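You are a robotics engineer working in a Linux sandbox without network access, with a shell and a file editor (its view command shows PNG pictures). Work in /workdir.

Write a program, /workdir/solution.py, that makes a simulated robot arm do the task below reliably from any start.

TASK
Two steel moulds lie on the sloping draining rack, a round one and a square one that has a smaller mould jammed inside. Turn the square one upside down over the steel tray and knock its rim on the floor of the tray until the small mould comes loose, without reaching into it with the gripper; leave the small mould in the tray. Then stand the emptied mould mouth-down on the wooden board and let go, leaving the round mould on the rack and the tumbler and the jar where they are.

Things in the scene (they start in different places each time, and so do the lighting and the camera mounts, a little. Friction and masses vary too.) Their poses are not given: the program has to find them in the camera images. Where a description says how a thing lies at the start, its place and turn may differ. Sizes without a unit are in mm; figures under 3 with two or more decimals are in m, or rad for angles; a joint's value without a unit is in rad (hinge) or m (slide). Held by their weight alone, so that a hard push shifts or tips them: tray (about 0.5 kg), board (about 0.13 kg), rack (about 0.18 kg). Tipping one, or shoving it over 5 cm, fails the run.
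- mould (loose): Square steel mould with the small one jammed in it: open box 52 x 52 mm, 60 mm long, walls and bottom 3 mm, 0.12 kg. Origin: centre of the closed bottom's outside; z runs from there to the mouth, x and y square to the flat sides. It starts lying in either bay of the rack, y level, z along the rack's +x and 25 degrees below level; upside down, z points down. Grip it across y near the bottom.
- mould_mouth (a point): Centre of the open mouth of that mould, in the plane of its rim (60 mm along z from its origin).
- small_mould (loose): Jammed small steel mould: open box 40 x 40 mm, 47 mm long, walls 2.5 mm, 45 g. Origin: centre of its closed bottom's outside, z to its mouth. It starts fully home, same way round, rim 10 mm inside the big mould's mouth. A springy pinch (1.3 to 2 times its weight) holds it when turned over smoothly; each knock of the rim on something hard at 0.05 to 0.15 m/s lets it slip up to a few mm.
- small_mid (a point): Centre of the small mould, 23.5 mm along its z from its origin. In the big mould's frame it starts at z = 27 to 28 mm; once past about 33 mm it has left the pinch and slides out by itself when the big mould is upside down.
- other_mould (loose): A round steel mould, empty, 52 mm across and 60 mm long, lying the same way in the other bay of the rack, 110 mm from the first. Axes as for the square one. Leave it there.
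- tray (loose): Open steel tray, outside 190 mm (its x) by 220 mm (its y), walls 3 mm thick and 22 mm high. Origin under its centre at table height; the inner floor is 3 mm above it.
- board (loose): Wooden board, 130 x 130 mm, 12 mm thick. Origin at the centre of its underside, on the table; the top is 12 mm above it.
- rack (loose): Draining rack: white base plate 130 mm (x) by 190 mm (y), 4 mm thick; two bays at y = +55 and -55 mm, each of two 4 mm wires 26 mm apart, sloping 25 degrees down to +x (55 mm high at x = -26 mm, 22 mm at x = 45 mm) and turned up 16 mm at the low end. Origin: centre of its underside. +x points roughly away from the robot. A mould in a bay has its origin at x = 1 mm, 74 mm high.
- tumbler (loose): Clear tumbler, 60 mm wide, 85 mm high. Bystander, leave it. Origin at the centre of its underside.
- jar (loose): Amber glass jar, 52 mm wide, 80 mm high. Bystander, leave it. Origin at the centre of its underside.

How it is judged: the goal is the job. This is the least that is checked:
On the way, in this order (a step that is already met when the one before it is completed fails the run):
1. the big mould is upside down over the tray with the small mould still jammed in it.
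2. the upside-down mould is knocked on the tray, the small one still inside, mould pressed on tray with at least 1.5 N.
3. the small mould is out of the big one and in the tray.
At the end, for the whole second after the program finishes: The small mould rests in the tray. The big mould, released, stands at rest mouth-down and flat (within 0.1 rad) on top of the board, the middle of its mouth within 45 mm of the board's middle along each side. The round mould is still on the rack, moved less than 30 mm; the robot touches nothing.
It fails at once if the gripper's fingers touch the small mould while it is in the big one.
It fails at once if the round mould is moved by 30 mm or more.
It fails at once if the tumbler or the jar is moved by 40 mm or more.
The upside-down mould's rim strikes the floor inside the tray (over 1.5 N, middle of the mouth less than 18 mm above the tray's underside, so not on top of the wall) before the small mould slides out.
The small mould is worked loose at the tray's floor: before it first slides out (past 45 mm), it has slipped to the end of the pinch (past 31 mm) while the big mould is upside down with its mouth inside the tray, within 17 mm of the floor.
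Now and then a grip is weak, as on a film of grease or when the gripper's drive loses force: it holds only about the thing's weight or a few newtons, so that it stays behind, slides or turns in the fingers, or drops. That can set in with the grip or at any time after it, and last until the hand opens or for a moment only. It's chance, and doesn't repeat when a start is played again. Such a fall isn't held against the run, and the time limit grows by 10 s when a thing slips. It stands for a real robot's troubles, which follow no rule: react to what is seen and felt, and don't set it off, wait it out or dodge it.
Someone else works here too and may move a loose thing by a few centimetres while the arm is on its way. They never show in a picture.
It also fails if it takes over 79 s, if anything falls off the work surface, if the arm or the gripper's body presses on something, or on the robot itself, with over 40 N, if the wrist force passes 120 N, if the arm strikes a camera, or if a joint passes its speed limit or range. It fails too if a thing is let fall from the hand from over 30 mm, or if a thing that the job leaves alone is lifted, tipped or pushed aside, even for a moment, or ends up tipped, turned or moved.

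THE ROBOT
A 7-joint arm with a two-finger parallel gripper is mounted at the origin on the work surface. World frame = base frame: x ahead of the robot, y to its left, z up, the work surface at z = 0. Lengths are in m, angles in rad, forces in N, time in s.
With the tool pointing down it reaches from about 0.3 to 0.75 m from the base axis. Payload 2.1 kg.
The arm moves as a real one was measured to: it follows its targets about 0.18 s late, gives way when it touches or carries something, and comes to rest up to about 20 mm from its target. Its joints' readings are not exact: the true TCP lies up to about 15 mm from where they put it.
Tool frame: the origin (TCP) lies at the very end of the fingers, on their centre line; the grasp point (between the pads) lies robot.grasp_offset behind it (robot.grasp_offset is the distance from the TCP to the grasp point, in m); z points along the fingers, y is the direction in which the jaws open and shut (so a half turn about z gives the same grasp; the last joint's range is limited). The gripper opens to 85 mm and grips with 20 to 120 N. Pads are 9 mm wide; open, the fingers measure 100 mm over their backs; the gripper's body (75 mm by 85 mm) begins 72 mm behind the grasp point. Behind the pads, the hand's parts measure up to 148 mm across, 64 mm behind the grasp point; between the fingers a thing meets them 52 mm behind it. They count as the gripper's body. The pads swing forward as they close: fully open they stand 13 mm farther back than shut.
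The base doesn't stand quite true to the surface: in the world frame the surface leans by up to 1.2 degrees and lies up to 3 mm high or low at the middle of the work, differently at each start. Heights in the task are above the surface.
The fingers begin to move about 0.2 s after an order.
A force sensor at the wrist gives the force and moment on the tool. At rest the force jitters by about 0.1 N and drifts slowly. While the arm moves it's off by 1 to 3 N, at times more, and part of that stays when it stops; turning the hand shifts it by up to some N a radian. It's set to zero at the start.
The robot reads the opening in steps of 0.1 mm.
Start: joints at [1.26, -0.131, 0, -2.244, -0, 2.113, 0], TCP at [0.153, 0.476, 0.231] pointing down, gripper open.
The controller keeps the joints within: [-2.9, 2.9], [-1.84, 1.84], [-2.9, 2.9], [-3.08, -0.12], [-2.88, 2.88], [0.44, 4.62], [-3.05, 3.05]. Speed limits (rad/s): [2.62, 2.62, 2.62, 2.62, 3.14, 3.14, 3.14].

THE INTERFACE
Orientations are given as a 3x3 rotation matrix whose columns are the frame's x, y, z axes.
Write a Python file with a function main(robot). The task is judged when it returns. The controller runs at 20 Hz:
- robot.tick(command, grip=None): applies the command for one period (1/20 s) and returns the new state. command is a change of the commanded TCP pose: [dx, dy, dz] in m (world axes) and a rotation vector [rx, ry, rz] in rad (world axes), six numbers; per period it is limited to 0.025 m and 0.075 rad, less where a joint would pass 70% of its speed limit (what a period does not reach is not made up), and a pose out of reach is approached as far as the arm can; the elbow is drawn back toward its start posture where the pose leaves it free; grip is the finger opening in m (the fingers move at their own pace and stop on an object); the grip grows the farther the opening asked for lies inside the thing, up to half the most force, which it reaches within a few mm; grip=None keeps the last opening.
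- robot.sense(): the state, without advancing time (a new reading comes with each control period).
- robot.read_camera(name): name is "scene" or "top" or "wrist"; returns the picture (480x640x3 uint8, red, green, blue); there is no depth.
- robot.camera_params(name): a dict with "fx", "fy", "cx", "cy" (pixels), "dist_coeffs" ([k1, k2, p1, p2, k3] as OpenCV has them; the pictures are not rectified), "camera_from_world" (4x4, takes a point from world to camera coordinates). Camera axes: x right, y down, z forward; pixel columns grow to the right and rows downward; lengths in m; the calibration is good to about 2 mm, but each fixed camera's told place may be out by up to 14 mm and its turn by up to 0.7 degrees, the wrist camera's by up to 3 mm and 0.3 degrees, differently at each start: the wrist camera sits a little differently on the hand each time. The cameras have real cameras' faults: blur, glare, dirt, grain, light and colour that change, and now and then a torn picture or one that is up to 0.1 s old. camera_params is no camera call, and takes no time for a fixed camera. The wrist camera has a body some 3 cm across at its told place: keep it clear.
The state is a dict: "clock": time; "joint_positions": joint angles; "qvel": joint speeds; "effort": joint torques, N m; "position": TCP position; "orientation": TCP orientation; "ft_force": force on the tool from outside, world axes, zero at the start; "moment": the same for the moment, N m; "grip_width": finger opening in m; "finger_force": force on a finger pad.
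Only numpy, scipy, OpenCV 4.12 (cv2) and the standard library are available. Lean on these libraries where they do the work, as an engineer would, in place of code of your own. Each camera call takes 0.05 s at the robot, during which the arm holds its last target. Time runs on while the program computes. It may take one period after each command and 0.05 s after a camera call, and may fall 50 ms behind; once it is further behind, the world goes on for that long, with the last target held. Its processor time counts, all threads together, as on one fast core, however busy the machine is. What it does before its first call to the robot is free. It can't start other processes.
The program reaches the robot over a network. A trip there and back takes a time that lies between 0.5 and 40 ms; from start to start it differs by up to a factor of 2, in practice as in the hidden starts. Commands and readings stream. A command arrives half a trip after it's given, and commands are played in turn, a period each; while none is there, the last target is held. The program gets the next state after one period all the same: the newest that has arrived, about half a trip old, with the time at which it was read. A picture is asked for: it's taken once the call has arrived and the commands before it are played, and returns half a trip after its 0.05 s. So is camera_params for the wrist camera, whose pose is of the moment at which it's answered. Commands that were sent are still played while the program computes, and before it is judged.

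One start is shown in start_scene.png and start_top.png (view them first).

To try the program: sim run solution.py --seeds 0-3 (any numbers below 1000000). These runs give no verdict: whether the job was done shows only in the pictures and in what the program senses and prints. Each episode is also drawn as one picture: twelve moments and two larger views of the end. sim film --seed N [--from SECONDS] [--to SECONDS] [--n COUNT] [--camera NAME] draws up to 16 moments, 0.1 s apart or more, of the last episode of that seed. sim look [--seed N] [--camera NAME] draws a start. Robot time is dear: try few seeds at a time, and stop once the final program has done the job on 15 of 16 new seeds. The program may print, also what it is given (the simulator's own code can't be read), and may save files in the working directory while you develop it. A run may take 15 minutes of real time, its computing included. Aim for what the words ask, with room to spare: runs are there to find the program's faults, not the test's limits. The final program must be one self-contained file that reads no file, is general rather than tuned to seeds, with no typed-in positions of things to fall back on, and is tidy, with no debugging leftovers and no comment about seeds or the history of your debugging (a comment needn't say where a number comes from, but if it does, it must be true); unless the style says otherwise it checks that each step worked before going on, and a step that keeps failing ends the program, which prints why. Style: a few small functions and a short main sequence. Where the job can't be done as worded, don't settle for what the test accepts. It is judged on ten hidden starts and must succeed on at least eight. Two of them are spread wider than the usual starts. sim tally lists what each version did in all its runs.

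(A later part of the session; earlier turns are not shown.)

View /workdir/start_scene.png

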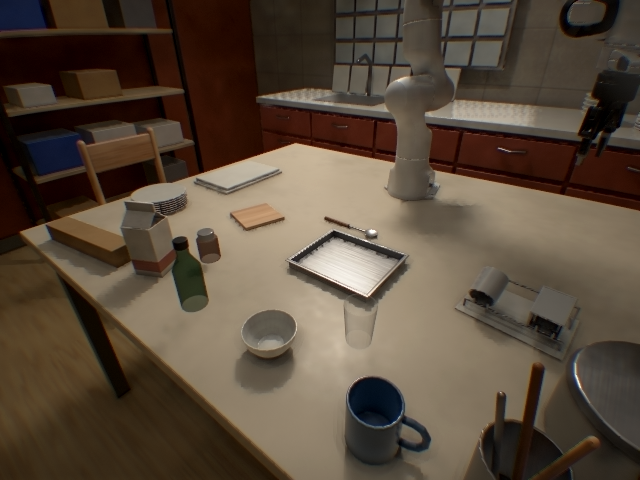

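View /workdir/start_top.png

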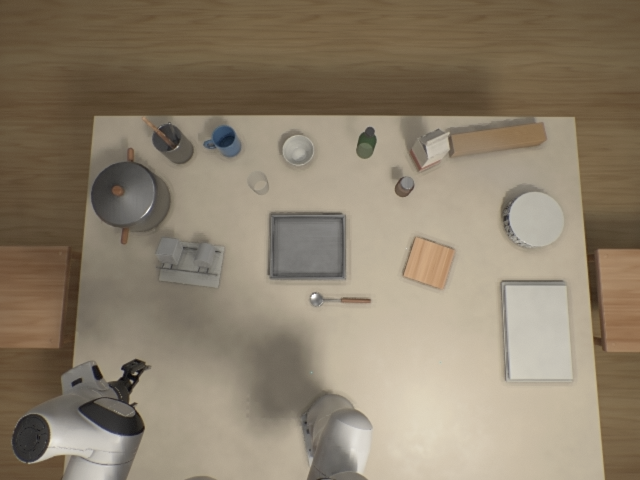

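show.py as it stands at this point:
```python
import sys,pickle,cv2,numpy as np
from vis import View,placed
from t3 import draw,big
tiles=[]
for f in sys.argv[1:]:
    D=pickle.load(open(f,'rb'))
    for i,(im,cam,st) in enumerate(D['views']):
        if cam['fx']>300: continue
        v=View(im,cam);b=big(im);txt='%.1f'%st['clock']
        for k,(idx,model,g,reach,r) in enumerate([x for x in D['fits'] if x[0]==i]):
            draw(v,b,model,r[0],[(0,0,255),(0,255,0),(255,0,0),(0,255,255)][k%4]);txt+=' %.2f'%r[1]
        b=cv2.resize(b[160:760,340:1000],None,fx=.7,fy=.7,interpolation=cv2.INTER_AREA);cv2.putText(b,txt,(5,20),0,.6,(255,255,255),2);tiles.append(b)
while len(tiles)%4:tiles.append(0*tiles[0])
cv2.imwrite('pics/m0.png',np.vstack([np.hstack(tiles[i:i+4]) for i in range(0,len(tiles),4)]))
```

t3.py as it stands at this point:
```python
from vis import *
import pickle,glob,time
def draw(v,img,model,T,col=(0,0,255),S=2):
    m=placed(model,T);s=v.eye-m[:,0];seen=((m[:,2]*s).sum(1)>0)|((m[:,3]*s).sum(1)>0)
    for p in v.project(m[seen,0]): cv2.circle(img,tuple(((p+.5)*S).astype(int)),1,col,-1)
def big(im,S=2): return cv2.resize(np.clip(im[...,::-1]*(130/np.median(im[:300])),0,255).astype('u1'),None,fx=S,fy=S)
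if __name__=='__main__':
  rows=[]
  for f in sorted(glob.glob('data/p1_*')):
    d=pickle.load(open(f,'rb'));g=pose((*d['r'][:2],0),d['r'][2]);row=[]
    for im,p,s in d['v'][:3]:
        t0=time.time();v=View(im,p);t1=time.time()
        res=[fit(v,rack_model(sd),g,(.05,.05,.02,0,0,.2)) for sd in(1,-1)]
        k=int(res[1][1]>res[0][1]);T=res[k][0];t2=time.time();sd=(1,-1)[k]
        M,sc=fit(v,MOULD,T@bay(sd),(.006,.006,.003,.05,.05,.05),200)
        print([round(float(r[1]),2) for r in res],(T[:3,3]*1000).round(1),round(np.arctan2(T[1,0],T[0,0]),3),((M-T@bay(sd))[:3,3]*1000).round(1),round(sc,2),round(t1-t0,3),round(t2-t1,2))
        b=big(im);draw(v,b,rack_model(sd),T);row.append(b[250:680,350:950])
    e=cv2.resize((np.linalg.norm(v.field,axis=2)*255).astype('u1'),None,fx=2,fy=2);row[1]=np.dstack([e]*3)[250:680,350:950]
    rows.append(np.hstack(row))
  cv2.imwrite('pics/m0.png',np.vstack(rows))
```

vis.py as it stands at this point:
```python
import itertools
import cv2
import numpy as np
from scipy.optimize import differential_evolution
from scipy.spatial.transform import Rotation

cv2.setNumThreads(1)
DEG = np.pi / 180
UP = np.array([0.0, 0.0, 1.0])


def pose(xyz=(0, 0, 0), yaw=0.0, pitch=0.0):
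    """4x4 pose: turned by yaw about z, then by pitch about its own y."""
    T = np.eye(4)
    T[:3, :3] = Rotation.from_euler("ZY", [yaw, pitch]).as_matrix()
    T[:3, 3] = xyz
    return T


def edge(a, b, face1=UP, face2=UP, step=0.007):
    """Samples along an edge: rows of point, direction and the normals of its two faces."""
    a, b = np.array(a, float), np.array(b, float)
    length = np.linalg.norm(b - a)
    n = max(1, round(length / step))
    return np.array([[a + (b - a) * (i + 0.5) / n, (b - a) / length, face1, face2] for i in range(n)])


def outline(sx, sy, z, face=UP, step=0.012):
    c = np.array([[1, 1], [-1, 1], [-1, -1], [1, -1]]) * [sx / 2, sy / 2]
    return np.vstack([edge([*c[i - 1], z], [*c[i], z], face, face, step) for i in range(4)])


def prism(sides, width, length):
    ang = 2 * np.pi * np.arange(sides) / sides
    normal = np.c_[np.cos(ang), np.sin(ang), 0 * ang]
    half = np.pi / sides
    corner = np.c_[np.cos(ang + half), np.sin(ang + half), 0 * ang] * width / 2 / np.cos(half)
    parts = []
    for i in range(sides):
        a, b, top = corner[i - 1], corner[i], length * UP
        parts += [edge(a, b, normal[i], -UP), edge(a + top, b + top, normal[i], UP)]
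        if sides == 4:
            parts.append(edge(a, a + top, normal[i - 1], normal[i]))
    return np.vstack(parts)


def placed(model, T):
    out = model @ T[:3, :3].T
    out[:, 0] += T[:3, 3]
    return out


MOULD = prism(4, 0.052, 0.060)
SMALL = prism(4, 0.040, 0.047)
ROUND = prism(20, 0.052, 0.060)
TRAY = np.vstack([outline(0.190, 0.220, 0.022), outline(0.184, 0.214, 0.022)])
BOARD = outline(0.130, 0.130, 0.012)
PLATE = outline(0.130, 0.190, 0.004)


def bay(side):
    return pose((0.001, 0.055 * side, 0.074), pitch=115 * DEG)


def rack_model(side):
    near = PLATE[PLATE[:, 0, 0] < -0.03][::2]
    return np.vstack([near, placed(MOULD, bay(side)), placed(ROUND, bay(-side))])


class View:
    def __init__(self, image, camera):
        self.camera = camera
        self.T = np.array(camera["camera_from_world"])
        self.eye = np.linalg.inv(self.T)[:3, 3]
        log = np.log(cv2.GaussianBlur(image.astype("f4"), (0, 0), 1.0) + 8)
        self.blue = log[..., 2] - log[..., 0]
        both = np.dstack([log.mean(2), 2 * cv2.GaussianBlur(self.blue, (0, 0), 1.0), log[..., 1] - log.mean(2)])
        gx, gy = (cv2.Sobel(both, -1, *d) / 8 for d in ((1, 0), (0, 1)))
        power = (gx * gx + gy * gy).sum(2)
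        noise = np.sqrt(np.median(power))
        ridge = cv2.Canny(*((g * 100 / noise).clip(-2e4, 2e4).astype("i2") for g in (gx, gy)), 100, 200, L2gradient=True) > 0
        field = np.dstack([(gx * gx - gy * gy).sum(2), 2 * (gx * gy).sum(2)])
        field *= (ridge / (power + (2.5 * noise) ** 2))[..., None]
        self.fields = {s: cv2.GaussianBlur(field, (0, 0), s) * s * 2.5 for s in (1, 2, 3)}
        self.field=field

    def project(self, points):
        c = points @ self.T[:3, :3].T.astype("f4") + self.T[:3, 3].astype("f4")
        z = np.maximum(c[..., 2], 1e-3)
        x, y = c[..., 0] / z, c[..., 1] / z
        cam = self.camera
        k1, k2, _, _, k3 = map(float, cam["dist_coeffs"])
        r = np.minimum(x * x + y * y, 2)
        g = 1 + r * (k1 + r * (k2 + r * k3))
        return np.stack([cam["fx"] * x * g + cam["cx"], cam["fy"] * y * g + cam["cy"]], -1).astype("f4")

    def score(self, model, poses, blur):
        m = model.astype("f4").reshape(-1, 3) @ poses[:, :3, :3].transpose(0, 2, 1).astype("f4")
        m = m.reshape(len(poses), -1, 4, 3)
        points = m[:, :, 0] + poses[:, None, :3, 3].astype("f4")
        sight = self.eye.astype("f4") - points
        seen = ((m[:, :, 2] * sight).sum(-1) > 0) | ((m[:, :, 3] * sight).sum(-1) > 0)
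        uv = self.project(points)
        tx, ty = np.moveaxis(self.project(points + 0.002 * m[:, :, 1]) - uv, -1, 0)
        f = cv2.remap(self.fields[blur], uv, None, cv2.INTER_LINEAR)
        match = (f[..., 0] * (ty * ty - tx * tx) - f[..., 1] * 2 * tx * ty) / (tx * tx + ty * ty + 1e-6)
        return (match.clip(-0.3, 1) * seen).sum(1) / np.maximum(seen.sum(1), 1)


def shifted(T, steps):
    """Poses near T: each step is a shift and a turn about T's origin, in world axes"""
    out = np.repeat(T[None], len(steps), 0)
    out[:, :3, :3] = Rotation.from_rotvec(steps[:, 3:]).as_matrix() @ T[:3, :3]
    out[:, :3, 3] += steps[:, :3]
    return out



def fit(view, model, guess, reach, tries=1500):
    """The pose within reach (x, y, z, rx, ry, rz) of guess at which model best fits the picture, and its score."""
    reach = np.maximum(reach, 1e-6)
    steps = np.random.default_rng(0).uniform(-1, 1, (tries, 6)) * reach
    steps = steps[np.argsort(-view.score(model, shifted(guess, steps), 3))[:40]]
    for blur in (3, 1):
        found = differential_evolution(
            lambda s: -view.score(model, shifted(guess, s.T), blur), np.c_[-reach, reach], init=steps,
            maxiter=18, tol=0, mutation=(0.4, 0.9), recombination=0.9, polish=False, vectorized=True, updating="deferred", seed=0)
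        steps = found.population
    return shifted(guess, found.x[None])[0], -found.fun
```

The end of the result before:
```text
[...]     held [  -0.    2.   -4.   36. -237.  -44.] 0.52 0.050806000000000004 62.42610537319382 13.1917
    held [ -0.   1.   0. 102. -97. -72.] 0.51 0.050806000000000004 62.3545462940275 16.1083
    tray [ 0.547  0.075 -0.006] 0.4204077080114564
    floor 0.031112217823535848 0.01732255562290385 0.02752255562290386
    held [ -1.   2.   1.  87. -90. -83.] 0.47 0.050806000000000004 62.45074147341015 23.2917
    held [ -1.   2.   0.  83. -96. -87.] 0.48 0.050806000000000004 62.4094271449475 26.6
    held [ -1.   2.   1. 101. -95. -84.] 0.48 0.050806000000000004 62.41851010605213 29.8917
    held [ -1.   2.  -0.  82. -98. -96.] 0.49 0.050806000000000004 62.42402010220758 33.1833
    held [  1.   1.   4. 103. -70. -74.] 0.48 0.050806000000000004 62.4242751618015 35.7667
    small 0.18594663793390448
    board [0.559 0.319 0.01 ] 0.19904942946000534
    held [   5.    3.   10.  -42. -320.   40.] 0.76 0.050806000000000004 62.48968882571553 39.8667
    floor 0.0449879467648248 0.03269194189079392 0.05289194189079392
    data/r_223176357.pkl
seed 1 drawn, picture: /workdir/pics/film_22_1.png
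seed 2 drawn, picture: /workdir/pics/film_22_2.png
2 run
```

```bash
cd /workdir; python3 show.py data/r_223188615.pkl
```

View /workdir/pics/m0.png

View /workdir/pics/film_22_2.png

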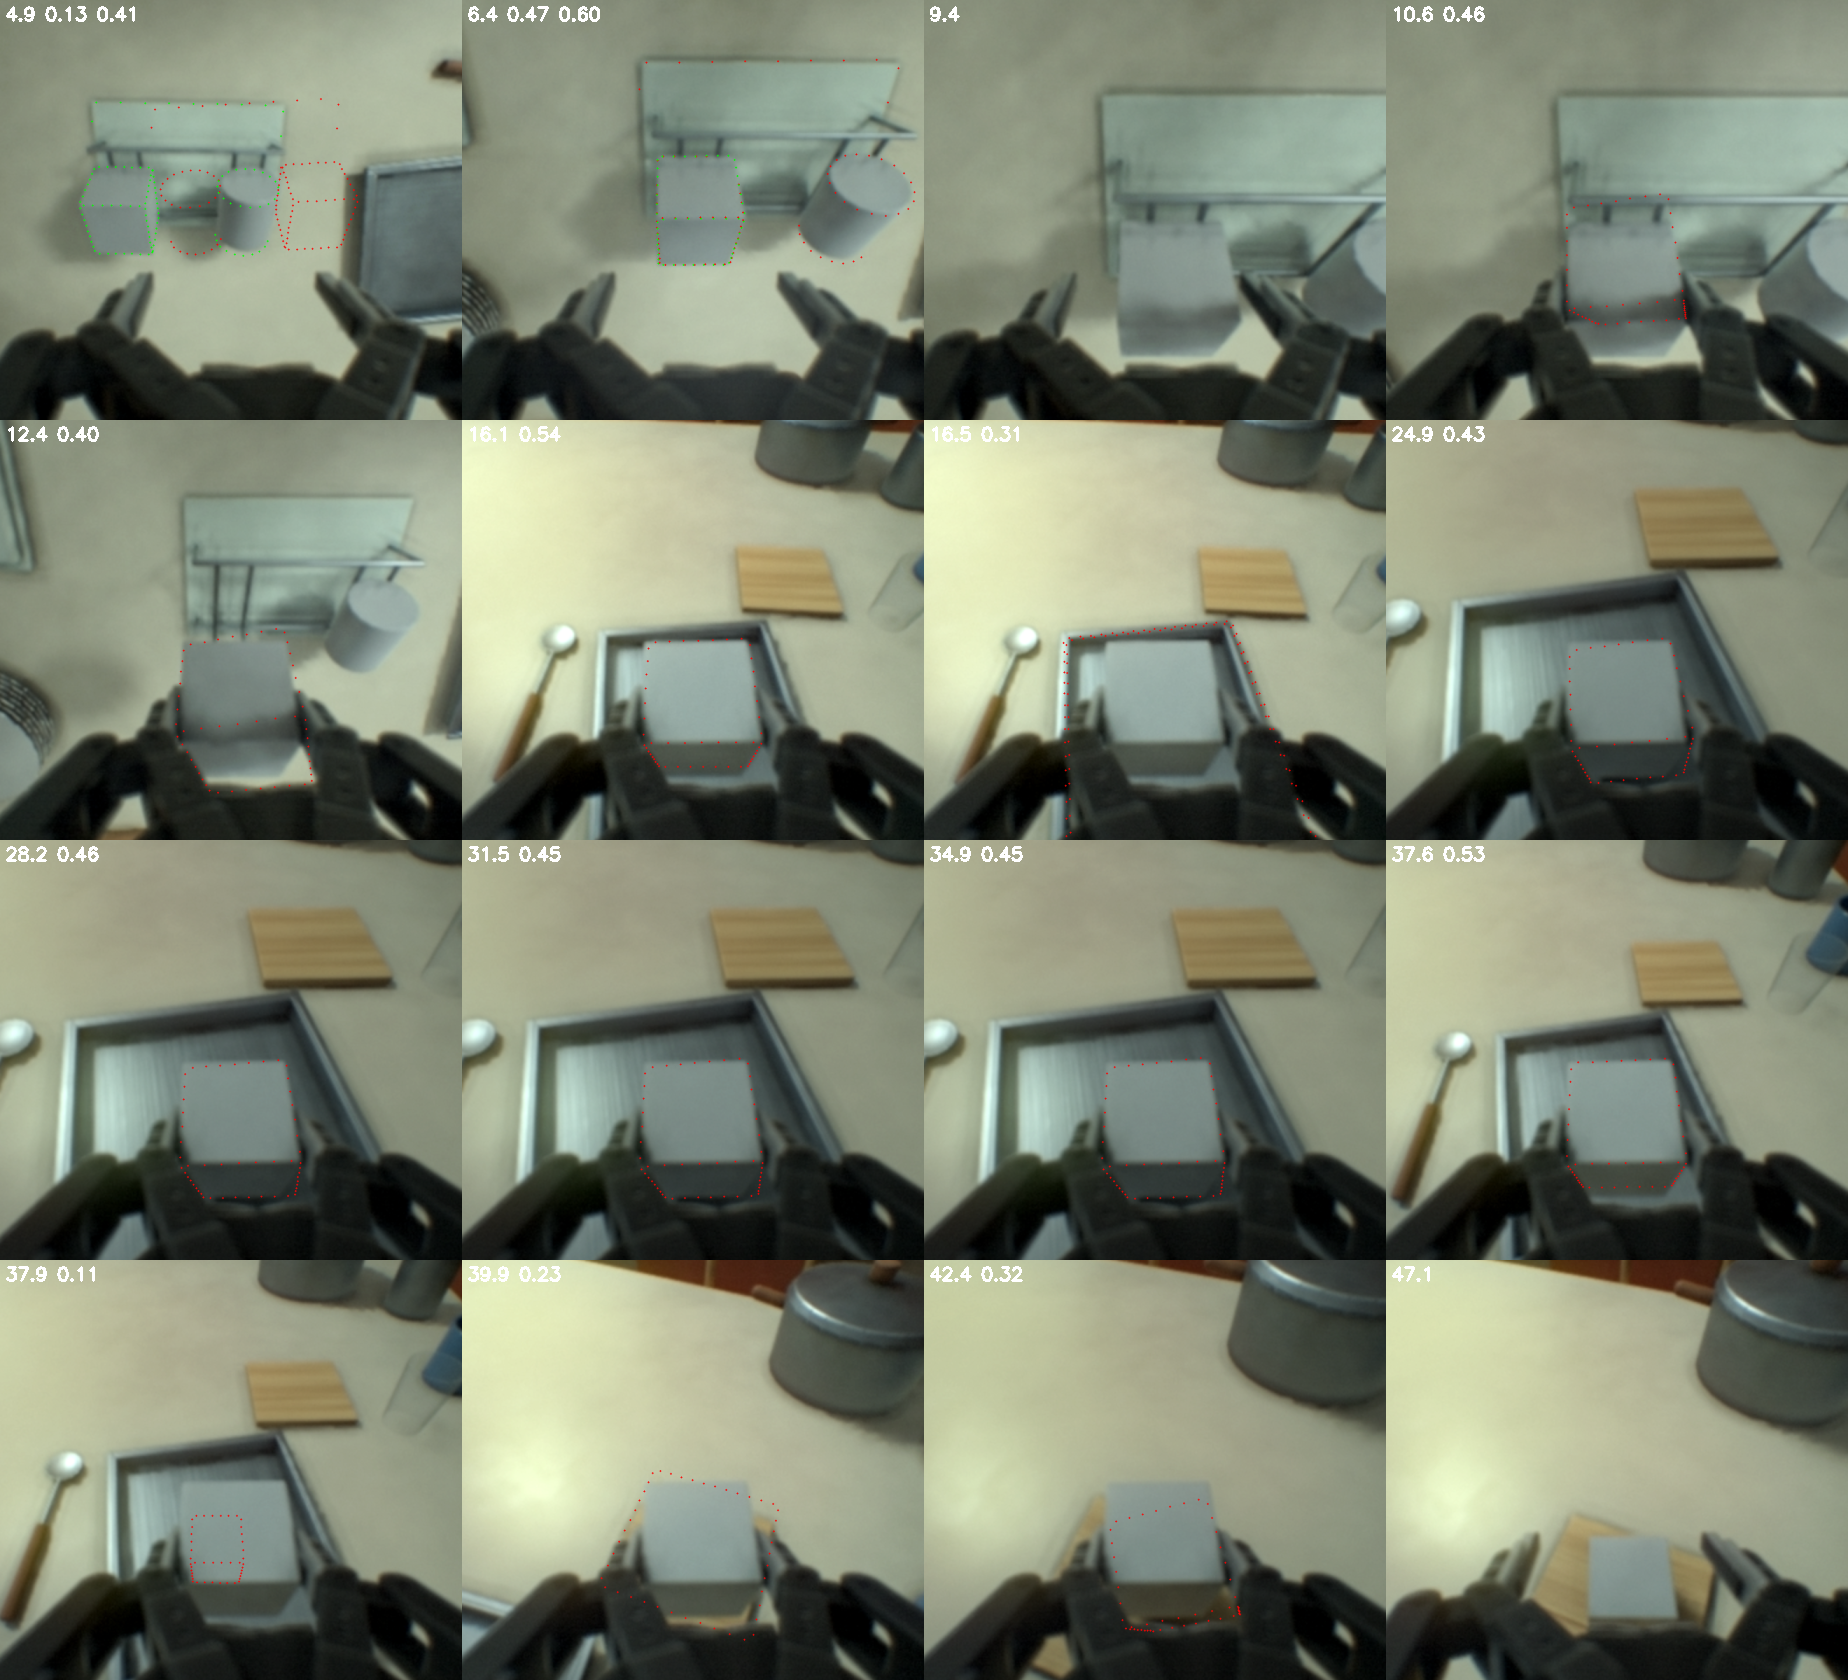

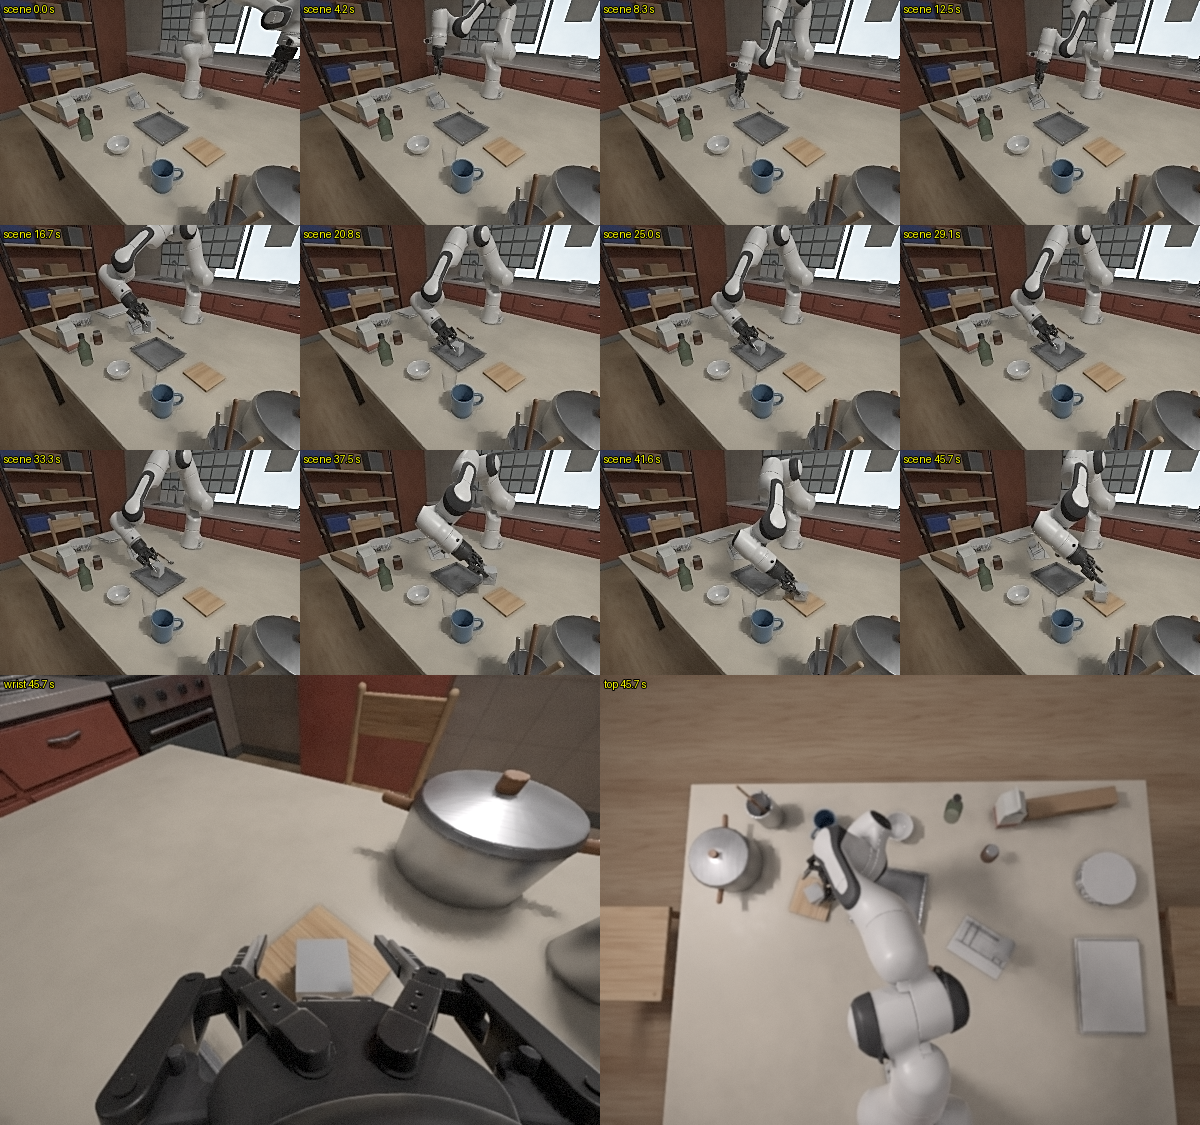

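```bash
cd /workdir; cat > t5.py <<'E'
import pickle,sys,numpy as np
from scipy.spatial.transform import Rotation
np.set_printoptions(suppress=True,precision=1,linewidth=200)
D=pickle.load(open(sys.argv[1],'rb'));a,b=map(float,sys.argv[2:4]);cz=0;pz=0;pt=0;R0=None
for c,g,s in D['ticks']:
    if a<s['clock']<b:
        cz+=c[2]
        if R0 is None:R0=s['orientation']
        print('%.2f cmd %6.1f'%(s['clock'],cz*1e3),s['position']*1e3,'v %4.0f'%((s['position'][2]-pz)/(s['clock']-pt+1e-9)*1e3),s['ft_force'],Rotation.from_matrix(s['orientation']@R0.T).as_rotvec()*1e3,round(s['grip_width']*1e3,1),round(s['finger_force'],1))
    pz=s['position'][2];pt=s['clock']
E
python3 t5.py data/r_223176357.pkl 19.2 25.7
```

```text
19.24 cmd    0.5 [545.3  89.2  51.6] v   10 [-4.2 -0.2 -1.5] [0. 0. 0.] 50.8 62.4
19.29 cmd    1.0 [545.6  88.9  52.1] v   11 [-4.   0.  -1.7] [ 0.1 -1.  -0.5] 50.8 62.4
19.34 cmd   -0.2 [546.   88.7  52.7] v   12 [-4.1 -0.  -1.7] [ 0.1 -2.1 -0.9] 50.8 62.4
19.39 cmd   -1.4 [546.4  88.6  53.3] v   11 [-3.9  0.3 -1.8] [ 0.2 -3.3 -1.1] 50.8 62.4
19.44 cmd   -2.6 [546.7  88.6  53.7] v    9 [-3.8  0.1 -1.8] [ 0.2 -4.1 -1.2] 50.8 62.4
19.49 cmd   -3.8 [546.8  88.7  53.8] v    3 [-4.   0.2 -1.9] [ 0.5 -4.4 -1.1] 50.8 62.4
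19.54 cmd   -5.0 [546.8  88.8  53.9] v    1 [-4.   0.4 -1.8] [ 0.6 -4.5 -1. ] 50.8 62.4
19.59 cmd   -6.2 [546.8  88.9  53.9] v    0 [-4.3  0.1 -2. ] [ 0.7 -4.5 -0.9] 50.8 62.4
19.64 cmd   -7.4 [546.8  89.   53.9] v    0 [-4.   0.2 -1.9] [ 0.8 -4.5 -0.7] 50.8 62.4
19.69 cmd   -8.6 [546.8  89.1  54. ] v    0 [-4.2  0.2 -1.9] [ 0.8 -4.6 -0.6] 50.8 62.4
19.74 cmd   -9.8 [546.8  89.1  53.9] v   -0 [-4.2  0.2 -1.7] [ 0.8 -4.5 -0.6] 50.8 62.4
19.79 cmd  -11.0 [546.7  89.1  53.9] v   -2 [-4.1  0.3 -1.5] [ 0.9 -4.3 -0.6] 50.8 62.4
19.84 cmd  -12.2 [546.6  89.2  53.6] v   -6 [-4.1 -0.  -1.5] [ 1.2 -3.8 -0.6] 50.8 62.4
19.89 cmd  -13.4 [546.3  89.3  53.1] v  -10 [-4.4  0.3 -1.7] [ 1.6 -2.9 -0.4] 50.8 62.4
19.94 cmd  -14.6 [545.8  89.4  52.4] v  -14 [-3.9  0.5 -1.8] [ 1.9 -1.5  0.1] 50.8 62.4
19.99 cmd  -15.8 [545.2  89.5  51.4] v  -19 [-4.  -0.1 -1.6] [2.3 0.1 0.8] 50.8 62.4
20.04 cmd  -17.0 [544.5  89.6  50.3] v  -22 [-4.1  0.3 -1.4] [2.6 2.  1.6] 50.8 62.4
20.09 cmd  -18.2 [543.9  89.7  49.1] v  -24 [-4.1  0.4 -1.5] [2.6 3.6 2.2] 50.8 62.4
20.14 cmd  -19.4 [543.4  89.6  47.8] v  -26 [-3.7  0.4 -1.5] [2.4 4.9 2.8] 50.8 62.4
20.19 cmd  -20.6 [542.9  89.6  46.5] v  -27 [-3.8  0.3 -1.5] [2.  5.7 3.2] 50.8 62.4
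20.24 cmd  -21.8 [542.6  89.5  45.1] v  -27 [-3.8  0.2 -1.7] [1.5 6.2 3.6] 50.8 62.4
20.29 cmd  -23.0 [542.3  89.4  43.8] v  -27 [-4.  -0.2 -1.6] [0.9 6.5 4. ] 50.8 62.4
20.34 cmd  -24.2 [542.1  89.4  42.4] v  -26 [-3.8 -0.3 -1.6] [0.3 6.6 4.4] 50.8 62.4
20.39 cmd  -25.4 [541.9  89.3  41.2] v  -25 [-3.9  0.3 -1.8] [-0.2  6.6  4.7] 50.8 62.4
20.44 cmd  -26.6 [541.9  89.3  40. ] v  -24 [-4.   0.3 -1.3] [-0.8  6.4  5. ] 50.8 62.4
20.49 cmd  -27.8 [541.9  89.2  38.8] v  -23 [-4.1  0.5 -1.6] [-1.3  6.1  5.4] 50.8 62.4
20.54 cmd  -29.0 [542.1  89.2  37.7] v  -22 [-3.9  0.2 -1.9] [-1.7  5.7  5.6] 50.8 62.4
20.59 cmd  -30.2 [542.4  89.1  36.6] v  -22 [-4.   0.2 -1.6] [-2.1  5.3  5.9] 50.8 62.4
20.64 cmd  -31.4 [542.6  89.   35.5] v  -23 [-4.   0.5 -1.5] [-2.3  5.   6.1] 50.8 62.4
20.69 cmd  -32.6 [542.9  89.   34.3] v  -23 [-3.7  0.5 -1.9] [-2.5  4.6  6.3] 50.8 62.4
20.74 cmd  -33.8 [543.2  88.9  33.2] v  -23 [-4.   0.4 -1.3] [-2.7  4.2  6.5] 50.8 62.4
20.79 cmd  -35.0 [543.5  88.9  32. ] v  -24 [-4.   0.7 -1.6] [-2.7  3.9  6.6] 50.8 62.4
20.84 cmd  -36.2 [543.8  88.8  31.1] v  -18 [-8.6 -2.9  9.1] [-2.1  3.5  6.8] 50.8 63.5
20.89 cmd  -36.7 [543.8  88.7  31.3] v    4 [-4.8  0.2  0.1] [-1.4  3.2  7.1] 50.8 62.5
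20.94 cmd  -35.8 [543.8  88.7  31.2] v   -2 [-6.1 -0.6  3. ] [-0.8  3.   7.2] 50.8 62.5
20.99 cmd  -33.9 [543.9  88.7  31.3] v    1 [-6.2 -0.3  2.2] [-0.3  2.8  7.3] 50.8 62.7
21.04 cmd  -31.0 [543.8  88.6  31.3] v    1 [-5.5  0.   1.2] [-0.1  2.7  7.5] 50.8 62.7
21.09 cmd  -27.3 [543.8  88.6  31.4] v    1 [-5.3  0.2 -0.1] [-0.1  2.5  8. ] 50.8 62.6
21.14 cmd  -23.1 [544.   88.6  31.5] v    3 [-4.3  0.2 -1.9] [-0.1  1.9  8.4] 50.8 62.5
21.19 cmd  -18.4 [544.6  88.7  31.9] v    8 [-4.6  0.2 -1.8] [-0.1  0.6  8.6] 50.8 62.5
21.24 cmd  -13.8 [545.6  88.8  32.7] v   15 [-4.6  0.8 -2. ] [ 0.2 -1.5  8.8] 50.8 62.5
21.29 cmd   -9.4 [547.1  88.9  33.7] v   22 [-4.1  0.6 -1.8] [ 0.6 -4.6  9. ] 50.8 62.5
21.34 cmd   -5.8 [548.7  89.   35.2] v   29 [-4.1  0.3 -2. ] [ 1.  -8.3  8.9] 50.8 62.5
21.39 cmd   -3.4 [550.4  88.9  37.1] v   38 [-3.9  0.3 -2.3] [  0.8 -12.5   8.9] 50.8 62.5
21.44 cmd   -1.2 [551.8  88.7  39.4] v   47 [-4.  -0.2 -2.1] [  0.1 -16.9   9.1] 50.8 62.5
21.49 cmd    1.1 [552.9  88.5  42.2] v   57 [-3.8 -0.1 -2.3] [ -0.2 -21.    9.9] 50.8 62.6
21.54 cmd    3.0 [553.6  88.3  45.4] v   62 [-4.1  0.2 -2.2] [  0.1 -24.4  11.4] 50.8 62.6
21.59 cmd    4.5 [554.1  88.2  48.6] v   64 [-4.4 -0.4 -1.7] [  0.6 -26.8  13.1] 50.8 62.5
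21.64 cmd    5.4 [554.3  87.9  51.6] v   61 [-4.4  0.3 -1.7] [  1.1 -27.2  14.1] 50.8 62.5
21.69 cmd    6.0 [554.2  87.7  54.4] v   55 [-4.4 -0.1 -1. ] [  1.4 -26.2  14.5] 50.8 62.5
21.74 cmd    6.1 [554.1  87.5  56.7] v   47 [-4.1  0.1 -1.2] [  1.7 -24.2  14.6] 50.8 62.5
21.79 cmd    5.8 [553.8  87.4  58.5] v   37 [-4.  -0.1 -1.6] [  1.8 -21.5  14.3] 50.8 62.5
21.84 cmd    5.3 [553.3  87.3  59.8] v   25 [-3.4 -0.4 -1.6] [  1.8 -18.4  13.6] 50.8 62.5
21.89 cmd    4.6 [552.6  87.4  60.4] v   12 [-3.4 -0.4 -0.9] [  1.7 -15.   12.7] 50.8 62.5
21.94 cmd    3.8 [551.7  87.5  60.5] v    1 [-3.8 -0.4 -1.2] [  1.5 -11.5  11.8] 50.8 62.5
21.99 cmd    3.0 [550.4  87.8  60. ] v   -9 [-3.5 -0.2 -1.5] [ 1.4 -7.9 10.9] 50.8 62.5
22.04 cmd    2.3 [549.   88.2  59.3] v  -14 [-3.9 -0.  -1.4] [ 1.7 -4.2 10.4] 50.8 62.5
22.09 cmd    1.7 [547.5  88.6  58.5] v  -17 [-3.5 -0.3 -1.4] [ 2.2 -0.6 10.3] 50.8 62.4
22.14 cmd    1.1 [545.9  89.   57.6] v  -17 [-4.1  0.  -1.1] [ 2.8  2.6 10.4] 50.8 62.4
22.19 cmd   -2.9 [544.5  89.4  56.9] v  -16 [-4.1  0.2 -1.5] [ 3.4  5.5 10.5] 50.8 62.4
22.24 cmd   -9.9 [543.3  89.7  56.2] v  -13 [-3.7 -0.3 -1.9] [ 3.9  7.8 10.7] 50.8 62.4
22.29 cmd  -16.9 [542.1  89.9  55.6] v  -13 [-3.8  0.  -1.4] [ 4.4 10.1 10.9] 50.8 62.4
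22.34 cmd  -23.9 [540.7  90.2  54.7] v  -16 [-3.5  0.1 -1. ] [ 5.  12.8 11.1] 50.8 62.4
22.39 cmd  -30.9 [539.2  90.3  53.2] v  -32 [-3.6 -0.2 -0.4] [ 4.6 15.8 10.9] 50.8 62.4
22.44 cmd  -30.9 [538.1  90.2  50.3] v  -57 [-4.6  0.1 -0.7] [ 3.  18.7  9.3] 50.8 62.4
22.49 cmd  -30.9 [537.3  89.8  46.2] v  -82 [-4.1  0.4 -1.2] [ 0.9 22.   6.7] 50.8 62.4
22.54 cmd  -27.9 [536.4  89.7  41.6] v  -91 [-4.  -0.4 -1.7] [-0.2 26.2  4. ] 50.8 62.4
22.59 cmd  -22.9 [535.4  89.8  37.4] v  -84 [-3.7 -0.6 -2.1] [-0.2 30.9  1.7] 50.8 62.4
22.64 cmd  -16.9 [534.3  90.1  34.4] v  -61 [-3.9 -0.2 -2. ] [ 0.8 35.1  0.6] 50.8 62.4
22.69 cmd  -10.9 [533.5  90.5  33.1] v  -27 [-4.2  0.4 -3. ] [ 2.  37.8  0.5] 50.8 62.4
22.74 cmd   -4.9 [533.6  90.5  33.2] v    3 [-3.9 -0.2 -2. ] [ 1.9 37.4  0.5] 50.8 62.4
22.79 cmd   -0.9 [534.4  90.2  34.5] v   25 [-4.9 -0.1 -2.1] [ 0.7 34.9  0.6] 50.8 62.4
22.84 cmd    1.1 [535.7  89.8  36.9] v   48 [-4.3  0.2 -2.6] [-1.  30.3  1. ] 50.8 62.4
22.89 cmd    1.1 [537.1  89.6  40.5] v   71 [-4.8 -0.3 -1.8] [-2.1 24.9  2.3] 50.8 62.4
22.94 cmd    1.1 [538.4  89.4  44.7] v   84 [-4.   0.1 -2.1] [-2.8 19.6  4.2] 50.8 62.4
22.99 cmd    1.1 [539.6  89.1  48.7] v   81 [-4.5 -0.1 -1.7] [-3.6 15.2  5.3] 50.8 62.4
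23.04 cmd    1.1 [540.7  88.8  52.1] v   68 [-4.3  0.1 -1.6] [-4.7 11.8  5.9] 50.8 62.4
23.09 cmd    1.1 [541.5  88.5  54.6] v   49 [-3.9  0.2 -1.2] [-5.7  9.3  6.1] 50.8 62.4
23.14 cmd    1.1 [542.   88.4  56.1] v   30 [-4.  -0.1 -0.6] [-6.4  7.7  6.2] 50.8 62.4
23.19 cmd    1.1 [542.3  88.2  56.7] v   13 [-3.8  0.1 -1.2] [-6.8  6.8  6.3] 50.8 62.4
23.24 cmd    1.1 [542.3  88.3  56.8] v    1 [-4.   0.1 -1.9] [-6.8  6.7  6.3] 50.8 62.5
23.29 cmd    1.1 [542.1  88.3  56.7] v   -2 [-4.   0.1 -1.6] [-6.7  7.1  6.3] 50.8 62.5
23.50 cmd   -2.9 [541.6  88.4  56.4] v   -1 [-4.2  0.2 -1.5] [-6.5  8.   6.4] 50.8 62.5
23.55 cmd   -9.9 [541.5  88.4  56.4] v   -0 [-4.   0.1 -1.6] [-6.5  8.1  6.5] 50.8 62.5
23.60 cmd  -16.9 [541.2  88.5  56.2] v   -3 [-3.8  0.  -1.1] [-6.4  8.6  6.5] 50.8 62.5
23.65 cmd  -23.9 [540.5  88.7  55.6] v  -12 [-3.5  0.2 -0.9] [-5.8 10.4  6.6] 50.8 62.4
23.70 cmd  -30.9 [539.3  89.2  54.1] v  -30 [-3.7  0.1 -0.3] [-4.6 13.7  6.9] 50.8 62.4
23.75 cmd  -30.9 [538.1  89.5  51.3] v  -56 [-3.2  0.9 -0.1] [-3.6 17.9  6.5] 50.8 62.4
23.80 cmd  -30.9 [537.   89.5  47. ] v  -87 [-3.5 -0.2 -0. ] [-3.8 22.7  4.6] 50.8 62.5
23.85 cmd  -27.9 [535.8  89.6  42. ] v -100 [-3.5 -0.3 -1.2] [-4.  28.2  2. ] 50.8 62.5
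23.90 cmd  -22.9 [534.4  89.9  37.4] v  -92 [-4.4  0.1 -1.9] [-3.4 33.8 -0.2] 50.8 62.5
23.95 cmd  -16.9 [533.1  90.4  34. ] v  -67 [-4.5 -0.4 -2.7] [-2.  38.8 -1.3] 50.8 62.5
24.00 cmd  -10.9 [532.2  90.8  32.5] v  -31 [-4.4 -0.1 -2.5] [-0.6 41.9 -1.5] 50.8 62.5
24.05 cmd   -4.9 [532.3  90.7  32.7] v    5 [-4.1 -0.1 -2.3] [-0.8 41.4 -1.5] 50.8 62.4
24.10 cmd   -0.9 [533.2  90.4  34.1] v   28 [-4.   0.1 -2.5] [-1.7 38.5 -1.5] 50.8 62.4
24.15 cmd    1.1 [534.6  90.1  36.7] v   51 [-4.   0.4 -2.5] [-3.2 33.8 -1.2] 50.8 62.4
24.20 cmd    1.1 [536.   89.8  40.4] v   74 [-3.9 -0.3 -1.2] [-4.1 28.3  0.2] 50.8 62.4
24.25 cmd    1.1 [537.3  89.5  44.6] v   85 [-4.  -0.1 -1.8] [-4.6 22.9  2.1] 50.8 62.4
24.30 cmd    1.1 [538.5  89.2  48.7] v   82 [-4.   0.1 -1.5] [-5.3 17.7  3.9] 50.8 62.4
24.35 cmd    1.1 [539.5  88.8  52.1] v   67 [-4.4 -0.3 -0.8] [-6.2 13.6  5.1] 50.8 62.4
24.40 cmd    1.1 [540.3  88.5  54.5] v   49 [-4.  -0.1 -1.1] [-7.1 10.6  5.7] 50.8 62.4
24.45 cmd    1.1 [540.8  88.4  56. ] v   29 [-4.   0.1 -1.1] [-7.7  8.6  6.1] 50.8 62.4
24.50 cmd   -2.9 [541.   88.3  56.6] v   12 [-3.9 -0.1 -1.2] [-8.   7.7  6.3] 50.8 62.4
24.55 cmd   -9.9 [541.   88.3  56.6] v    0 [-3.8  0.2 -1.9] [-8.   7.7  6.3] 50.8 62.4
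24.60 cmd  -16.9 [540.7  88.4  56.4] v   -4 [-3.8  0.  -1.3] [-7.9  8.3  6.3] 50.8 62.4
24.65 cmd  -23.9 [540.   88.6  55.8] v  -13 [-3.6 -0.2 -1.1] [-7.3 10.   6.5] 50.8 62.4
24.70 cmd  -30.9 [539.   89.   54.3] v  -30 [-4.2 -0.5 -1.3] [-5.9 13.1  6.6] 50.8 62.4
24.75 cmd  -30.9 [537.8  89.5  51.4] v  -57 [-4.   0.3 -1. ] [-4.5 17.6  6.1] 50.8 62.4
24.80 cmd  -30.9 [536.7  89.6  47. ] v  -88 [-3.7  0.6 -1.6] [-4.4 22.7  4.2] 50.8 62.4
24.85 cmd  -27.9 [535.4  89.7  42. ] v -101 [-3.8  0.6 -1.9] [-4.3 28.3  1.7] 50.8 62.4
24.90 cmd  -22.9 [534.   90.   37.4] v  -92 [-4.   0.8 -2.3] [-3.5 34.1 -0.5] 50.8 62.4
24.95 cmd  -16.9 [532.7  90.5  34. ] v  -67 [-3.8  1.  -3.1] [-2.1 39.1 -1.7] 50.8 62.4
25.00 cmd  -10.9 [531.8  91.   32.5] v  -31 [-4.1  0.7 -2.3] [-0.6 42.2 -1.7] 50.8 62.5
25.05 cmd   -4.9 [531.9  90.9  32.7] v    5 [-4.3  0.3 -2.6] [-0.8 41.7 -1.8] 50.8 62.4
25.10 cmd   -0.9 [532.8  90.5  34.1] v   28 [-4.2 -0.2 -2.4] [-2.  38.8 -1.8] 50.8 62.4
25.15 cmd    1.1 [534.2  90.1  36.6] v   50 [-4.   0.7 -3.1] [-3.7 34.1 -1.4] 50.8 62.4
25.20 cmd    1.1 [535.5  89.8  40.3] v   73 [-3.6  0.6 -2.6] [-4.7 28.8 -0. ] 50.8 62.4
25.25 cmd    1.1 [536.8  89.5  44.6] v   85 [-3.7 -0.1 -2.3] [-5.2 23.4  2. ] 50.8 62.4
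25.30 cmd    1.1 [538.   89.2  48.6] v   82 [-4.   0.5 -1.8] [-5.9 18.3  3.8] 50.8 62.4
25.35 cmd    1.1 [539.   88.8  52. ] v   67 [-4.7 -0.4 -1.5] [-6.8 14.   5.1] 50.8 62.4
25.40 cmd    1.1 [539.8  88.6  54.4] v   48 [-3.8  0.4 -1.2] [-7.7 10.9  5.8] 50.8 62.4
25.45 cmd    1.1 [540.3  88.4  55.9] v   29 [-4.1  0.  -1.5] [-8.3  9.   6.3] 50.8 62.4
25.50 cmd   -2.9 [540.5  88.3  56.5] v   12 [-4.3  0.1 -1. ] [-8.6  8.1  6.5] 50.8 62.4
25.55 cmd   -9.9 [540.5  88.3  56.5] v    0 [-4.3  0.1 -1.8] [-8.6  8.1  6.5] 50.8 62.4
25.60 cmd  -16.9 [540.2  88.4  56.3] v   -3 [-4.  -0.1 -1.2] [-8.5  8.6  6.6] 50.8 62.4
25.65 cmd  -23.9 [539.7  88.6  55.7] v  -12 [-4.   0.3 -0.8] [-7.9 10.   6.7] 50.8 62.4
```

```bash
cd /workdir; python3 - <<'E'
s=open('vis.py').read()
s=s.replace("def __init__(self, image, camera):","def __init__(self, image, camera, hidden=()):")
s=s.replace('''        self.fields = {''','''        for corners in hidden:
            cv2.fillConvexPoly(field, cv2.convexHull(self.project(corners).astype("i4")), 0)
        self.fields = {''')
s=s.replace('''def shifted(T, steps):''','''def box(T, xs, ys, zs):
    return np.array(list(itertools.product(xs, ys, zs))) @ T[:3, :3].T + T[:3, 3]


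def hand_parts(tcp, width):
    parts = [box(tcp, (-0.034, 0.034), (-0.074, 0.074), (-0.12, -0.092)), box(tcp, (-0.016, 0.016), (-0.06, 0.06), (-0.12, -0.07))]
    for side in (1, -1):
        parts.append(box(tcp, (-0.008, 0.008), side * (width / 2 + np.array([0.002, 0.012])), (-0.06, -0.002)))
        parts.append(np.vstack([box(tcp, (-0.021, 0.021), side * (width / 2 + np.array([-0.004, 0.034])), (-0.052, -0.07)),
                                box(tcp, (-0.021, 0.021), (side * 0.008, side * 0.06), [-0.1])]))
    return parts


def nearby(T, steps):
    out = np.repeat(np.eye(4)[None], len(steps), 0)
    out[:, :3, :3] = Rotation.from_rotvec(steps[:, 3:]).as_matrix()
    out[:, :3, 3] = steps[:, :3]
    return T @ out


def shifted(T, steps):''')
i=s.index('def fit(');s=s[:i]+s[i:].replace('shifted','nearby')
open('vis.py','w').write(s)
E
cat > t6.py <<'E'
from vis import *
from t3 import draw,big
import pickle,sys
np.set_printoptions(suppress=True,precision=1,linewidth=200)
tiles=[]
for f in sys.argv[1:]:
    D=pickle.load(open(f,'rb'))
    for idx,model,g,reach,r in D['fits']:
        if reach[0]!=.012 or reach[3]!=.25: continue
        im,cam,st=D['views'][idx];tcp=pose(st['position']);tcp[:3,:3]=st['orientation']
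        hp=hand_parts(tcp,st['grip_width']);v=View(im,cam,hp)
        C=pose((0,0,.025));m=placed(MOULD,np.linalg.inv(C))
        M0,s0=fit(v,m,g@C,(.004,.003,.004,0,.03,0),200)
        M,s=fit(v,m,g@C@pose(pitch=0.0),(.025,.003,.025,0,.8,0),3000)
        d=np.linalg.inv(g@C)@M;d0=np.linalg.inv(g@C)@M0
        print(round(s0,2),d0[:3,3]*1e3,round(s,2),d[:3,3]*1e3,Rotation.from_matrix(d[:3,:3]).as_rotvec()*57)
        b=big(im);draw(v,b,m,M)
        for h in hp: cv2.polylines(b,[cv2.convexHull((v.project(h)*2).astype('i4'))],True,(0,255,0))
        tiles.append(b[420:760,480:900])
while len(tiles)%4:tiles.append(0*tiles[0])
cv2.imwrite('pics/m0.png',np.vstack([np.hstack(tiles[i:i+4]) for i in range(0,len(tiles),4)]))
E
python3 t6.py data/r_*
```

View /workdir/pics/m0.png

```text
0.14 [-0.3 -1.3 -4. ] 0.58 [ 25.   -2.2 -11.8] [-0.  40.8 -0. ]
0.13 [ 0.2 -1.6 -4. ] 0.36 [21.6 -2.4  9. ] [-0.  36.3  0. ]
0.11 [-0.8 -1.5 -3.9] 0.34 [  0.3  -1.8 -25. ] [ 0.  41.9 -0. ]
0.16 [-1.3 -2.3 -4. ] 0.43 [24.7  3.  15.2] [ 0.  35.7  0. ]
0.17 [-0.3 -1.8 -2.6] 0.4 [22.3  0.4 11.9] [-0.  35.7  0. ]
0.17 [-0.5 -1.8 -2.9] 0.41 [24.   1.8 14.1] [ 0.  35.7  0. ]
0.16 [-0.4 -1.8 -2.7] 0.38 [24.9  2.3 15.5] [ 0.  35.7 -0. ]
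0.18 [-0.4 -1.6 -2.6] 0.46 [24.9  1.7 15.6] [-0.  35.8 -0. ]
0.19 [-2.1 -1.7 -4. ] 0.49 [24.8  1.9 16.4] [ 0.  35.8  0. ]
0.05 [-2.9 -1.6 -4. ] 0.29 [21.5 -2.8 -8.9] [-0.  43.4  0. ]
0.14 [-1.5 -1.6 -3.1] 0.25 [ 16.2   3.  -13.2] [-0.  41.4 -0. ]
0.17 [-0.4 -1.9 -4. ] 0.33 [18.4 -2.4 -1.3] [ 0.  36.7 -0. ]
0.16 [-0.4 -1.8 -2.7] 0.44 [24.9  1.2 16. ] [ 0.  35.2  0. ]
0.17 [-0.4 -1.8 -2.7] 0.27 [ 25.   -3.  -18.1] [-0.  42.1  0. ]
0.16 [-0.4 -1.8 -2.7] 0.33 [ 25.   -2.8 -16.8] [ 0.  42.1 -0. ]
0.16 [-0.4 -1.8 -2.7] 0.43 [24.8  1.2 15.9] [ 0.  35.2 -0. ]
0.16 [-1.1 -1.1 -4. ] 0.41 [24.5 -1.5 15.1] [-0.  35.3  0. ]
0.15 [-0.4 -2.1 -1.8] 0.35 [22.9  0.2 14.3] [ 0.  35.2 -0. ]
```

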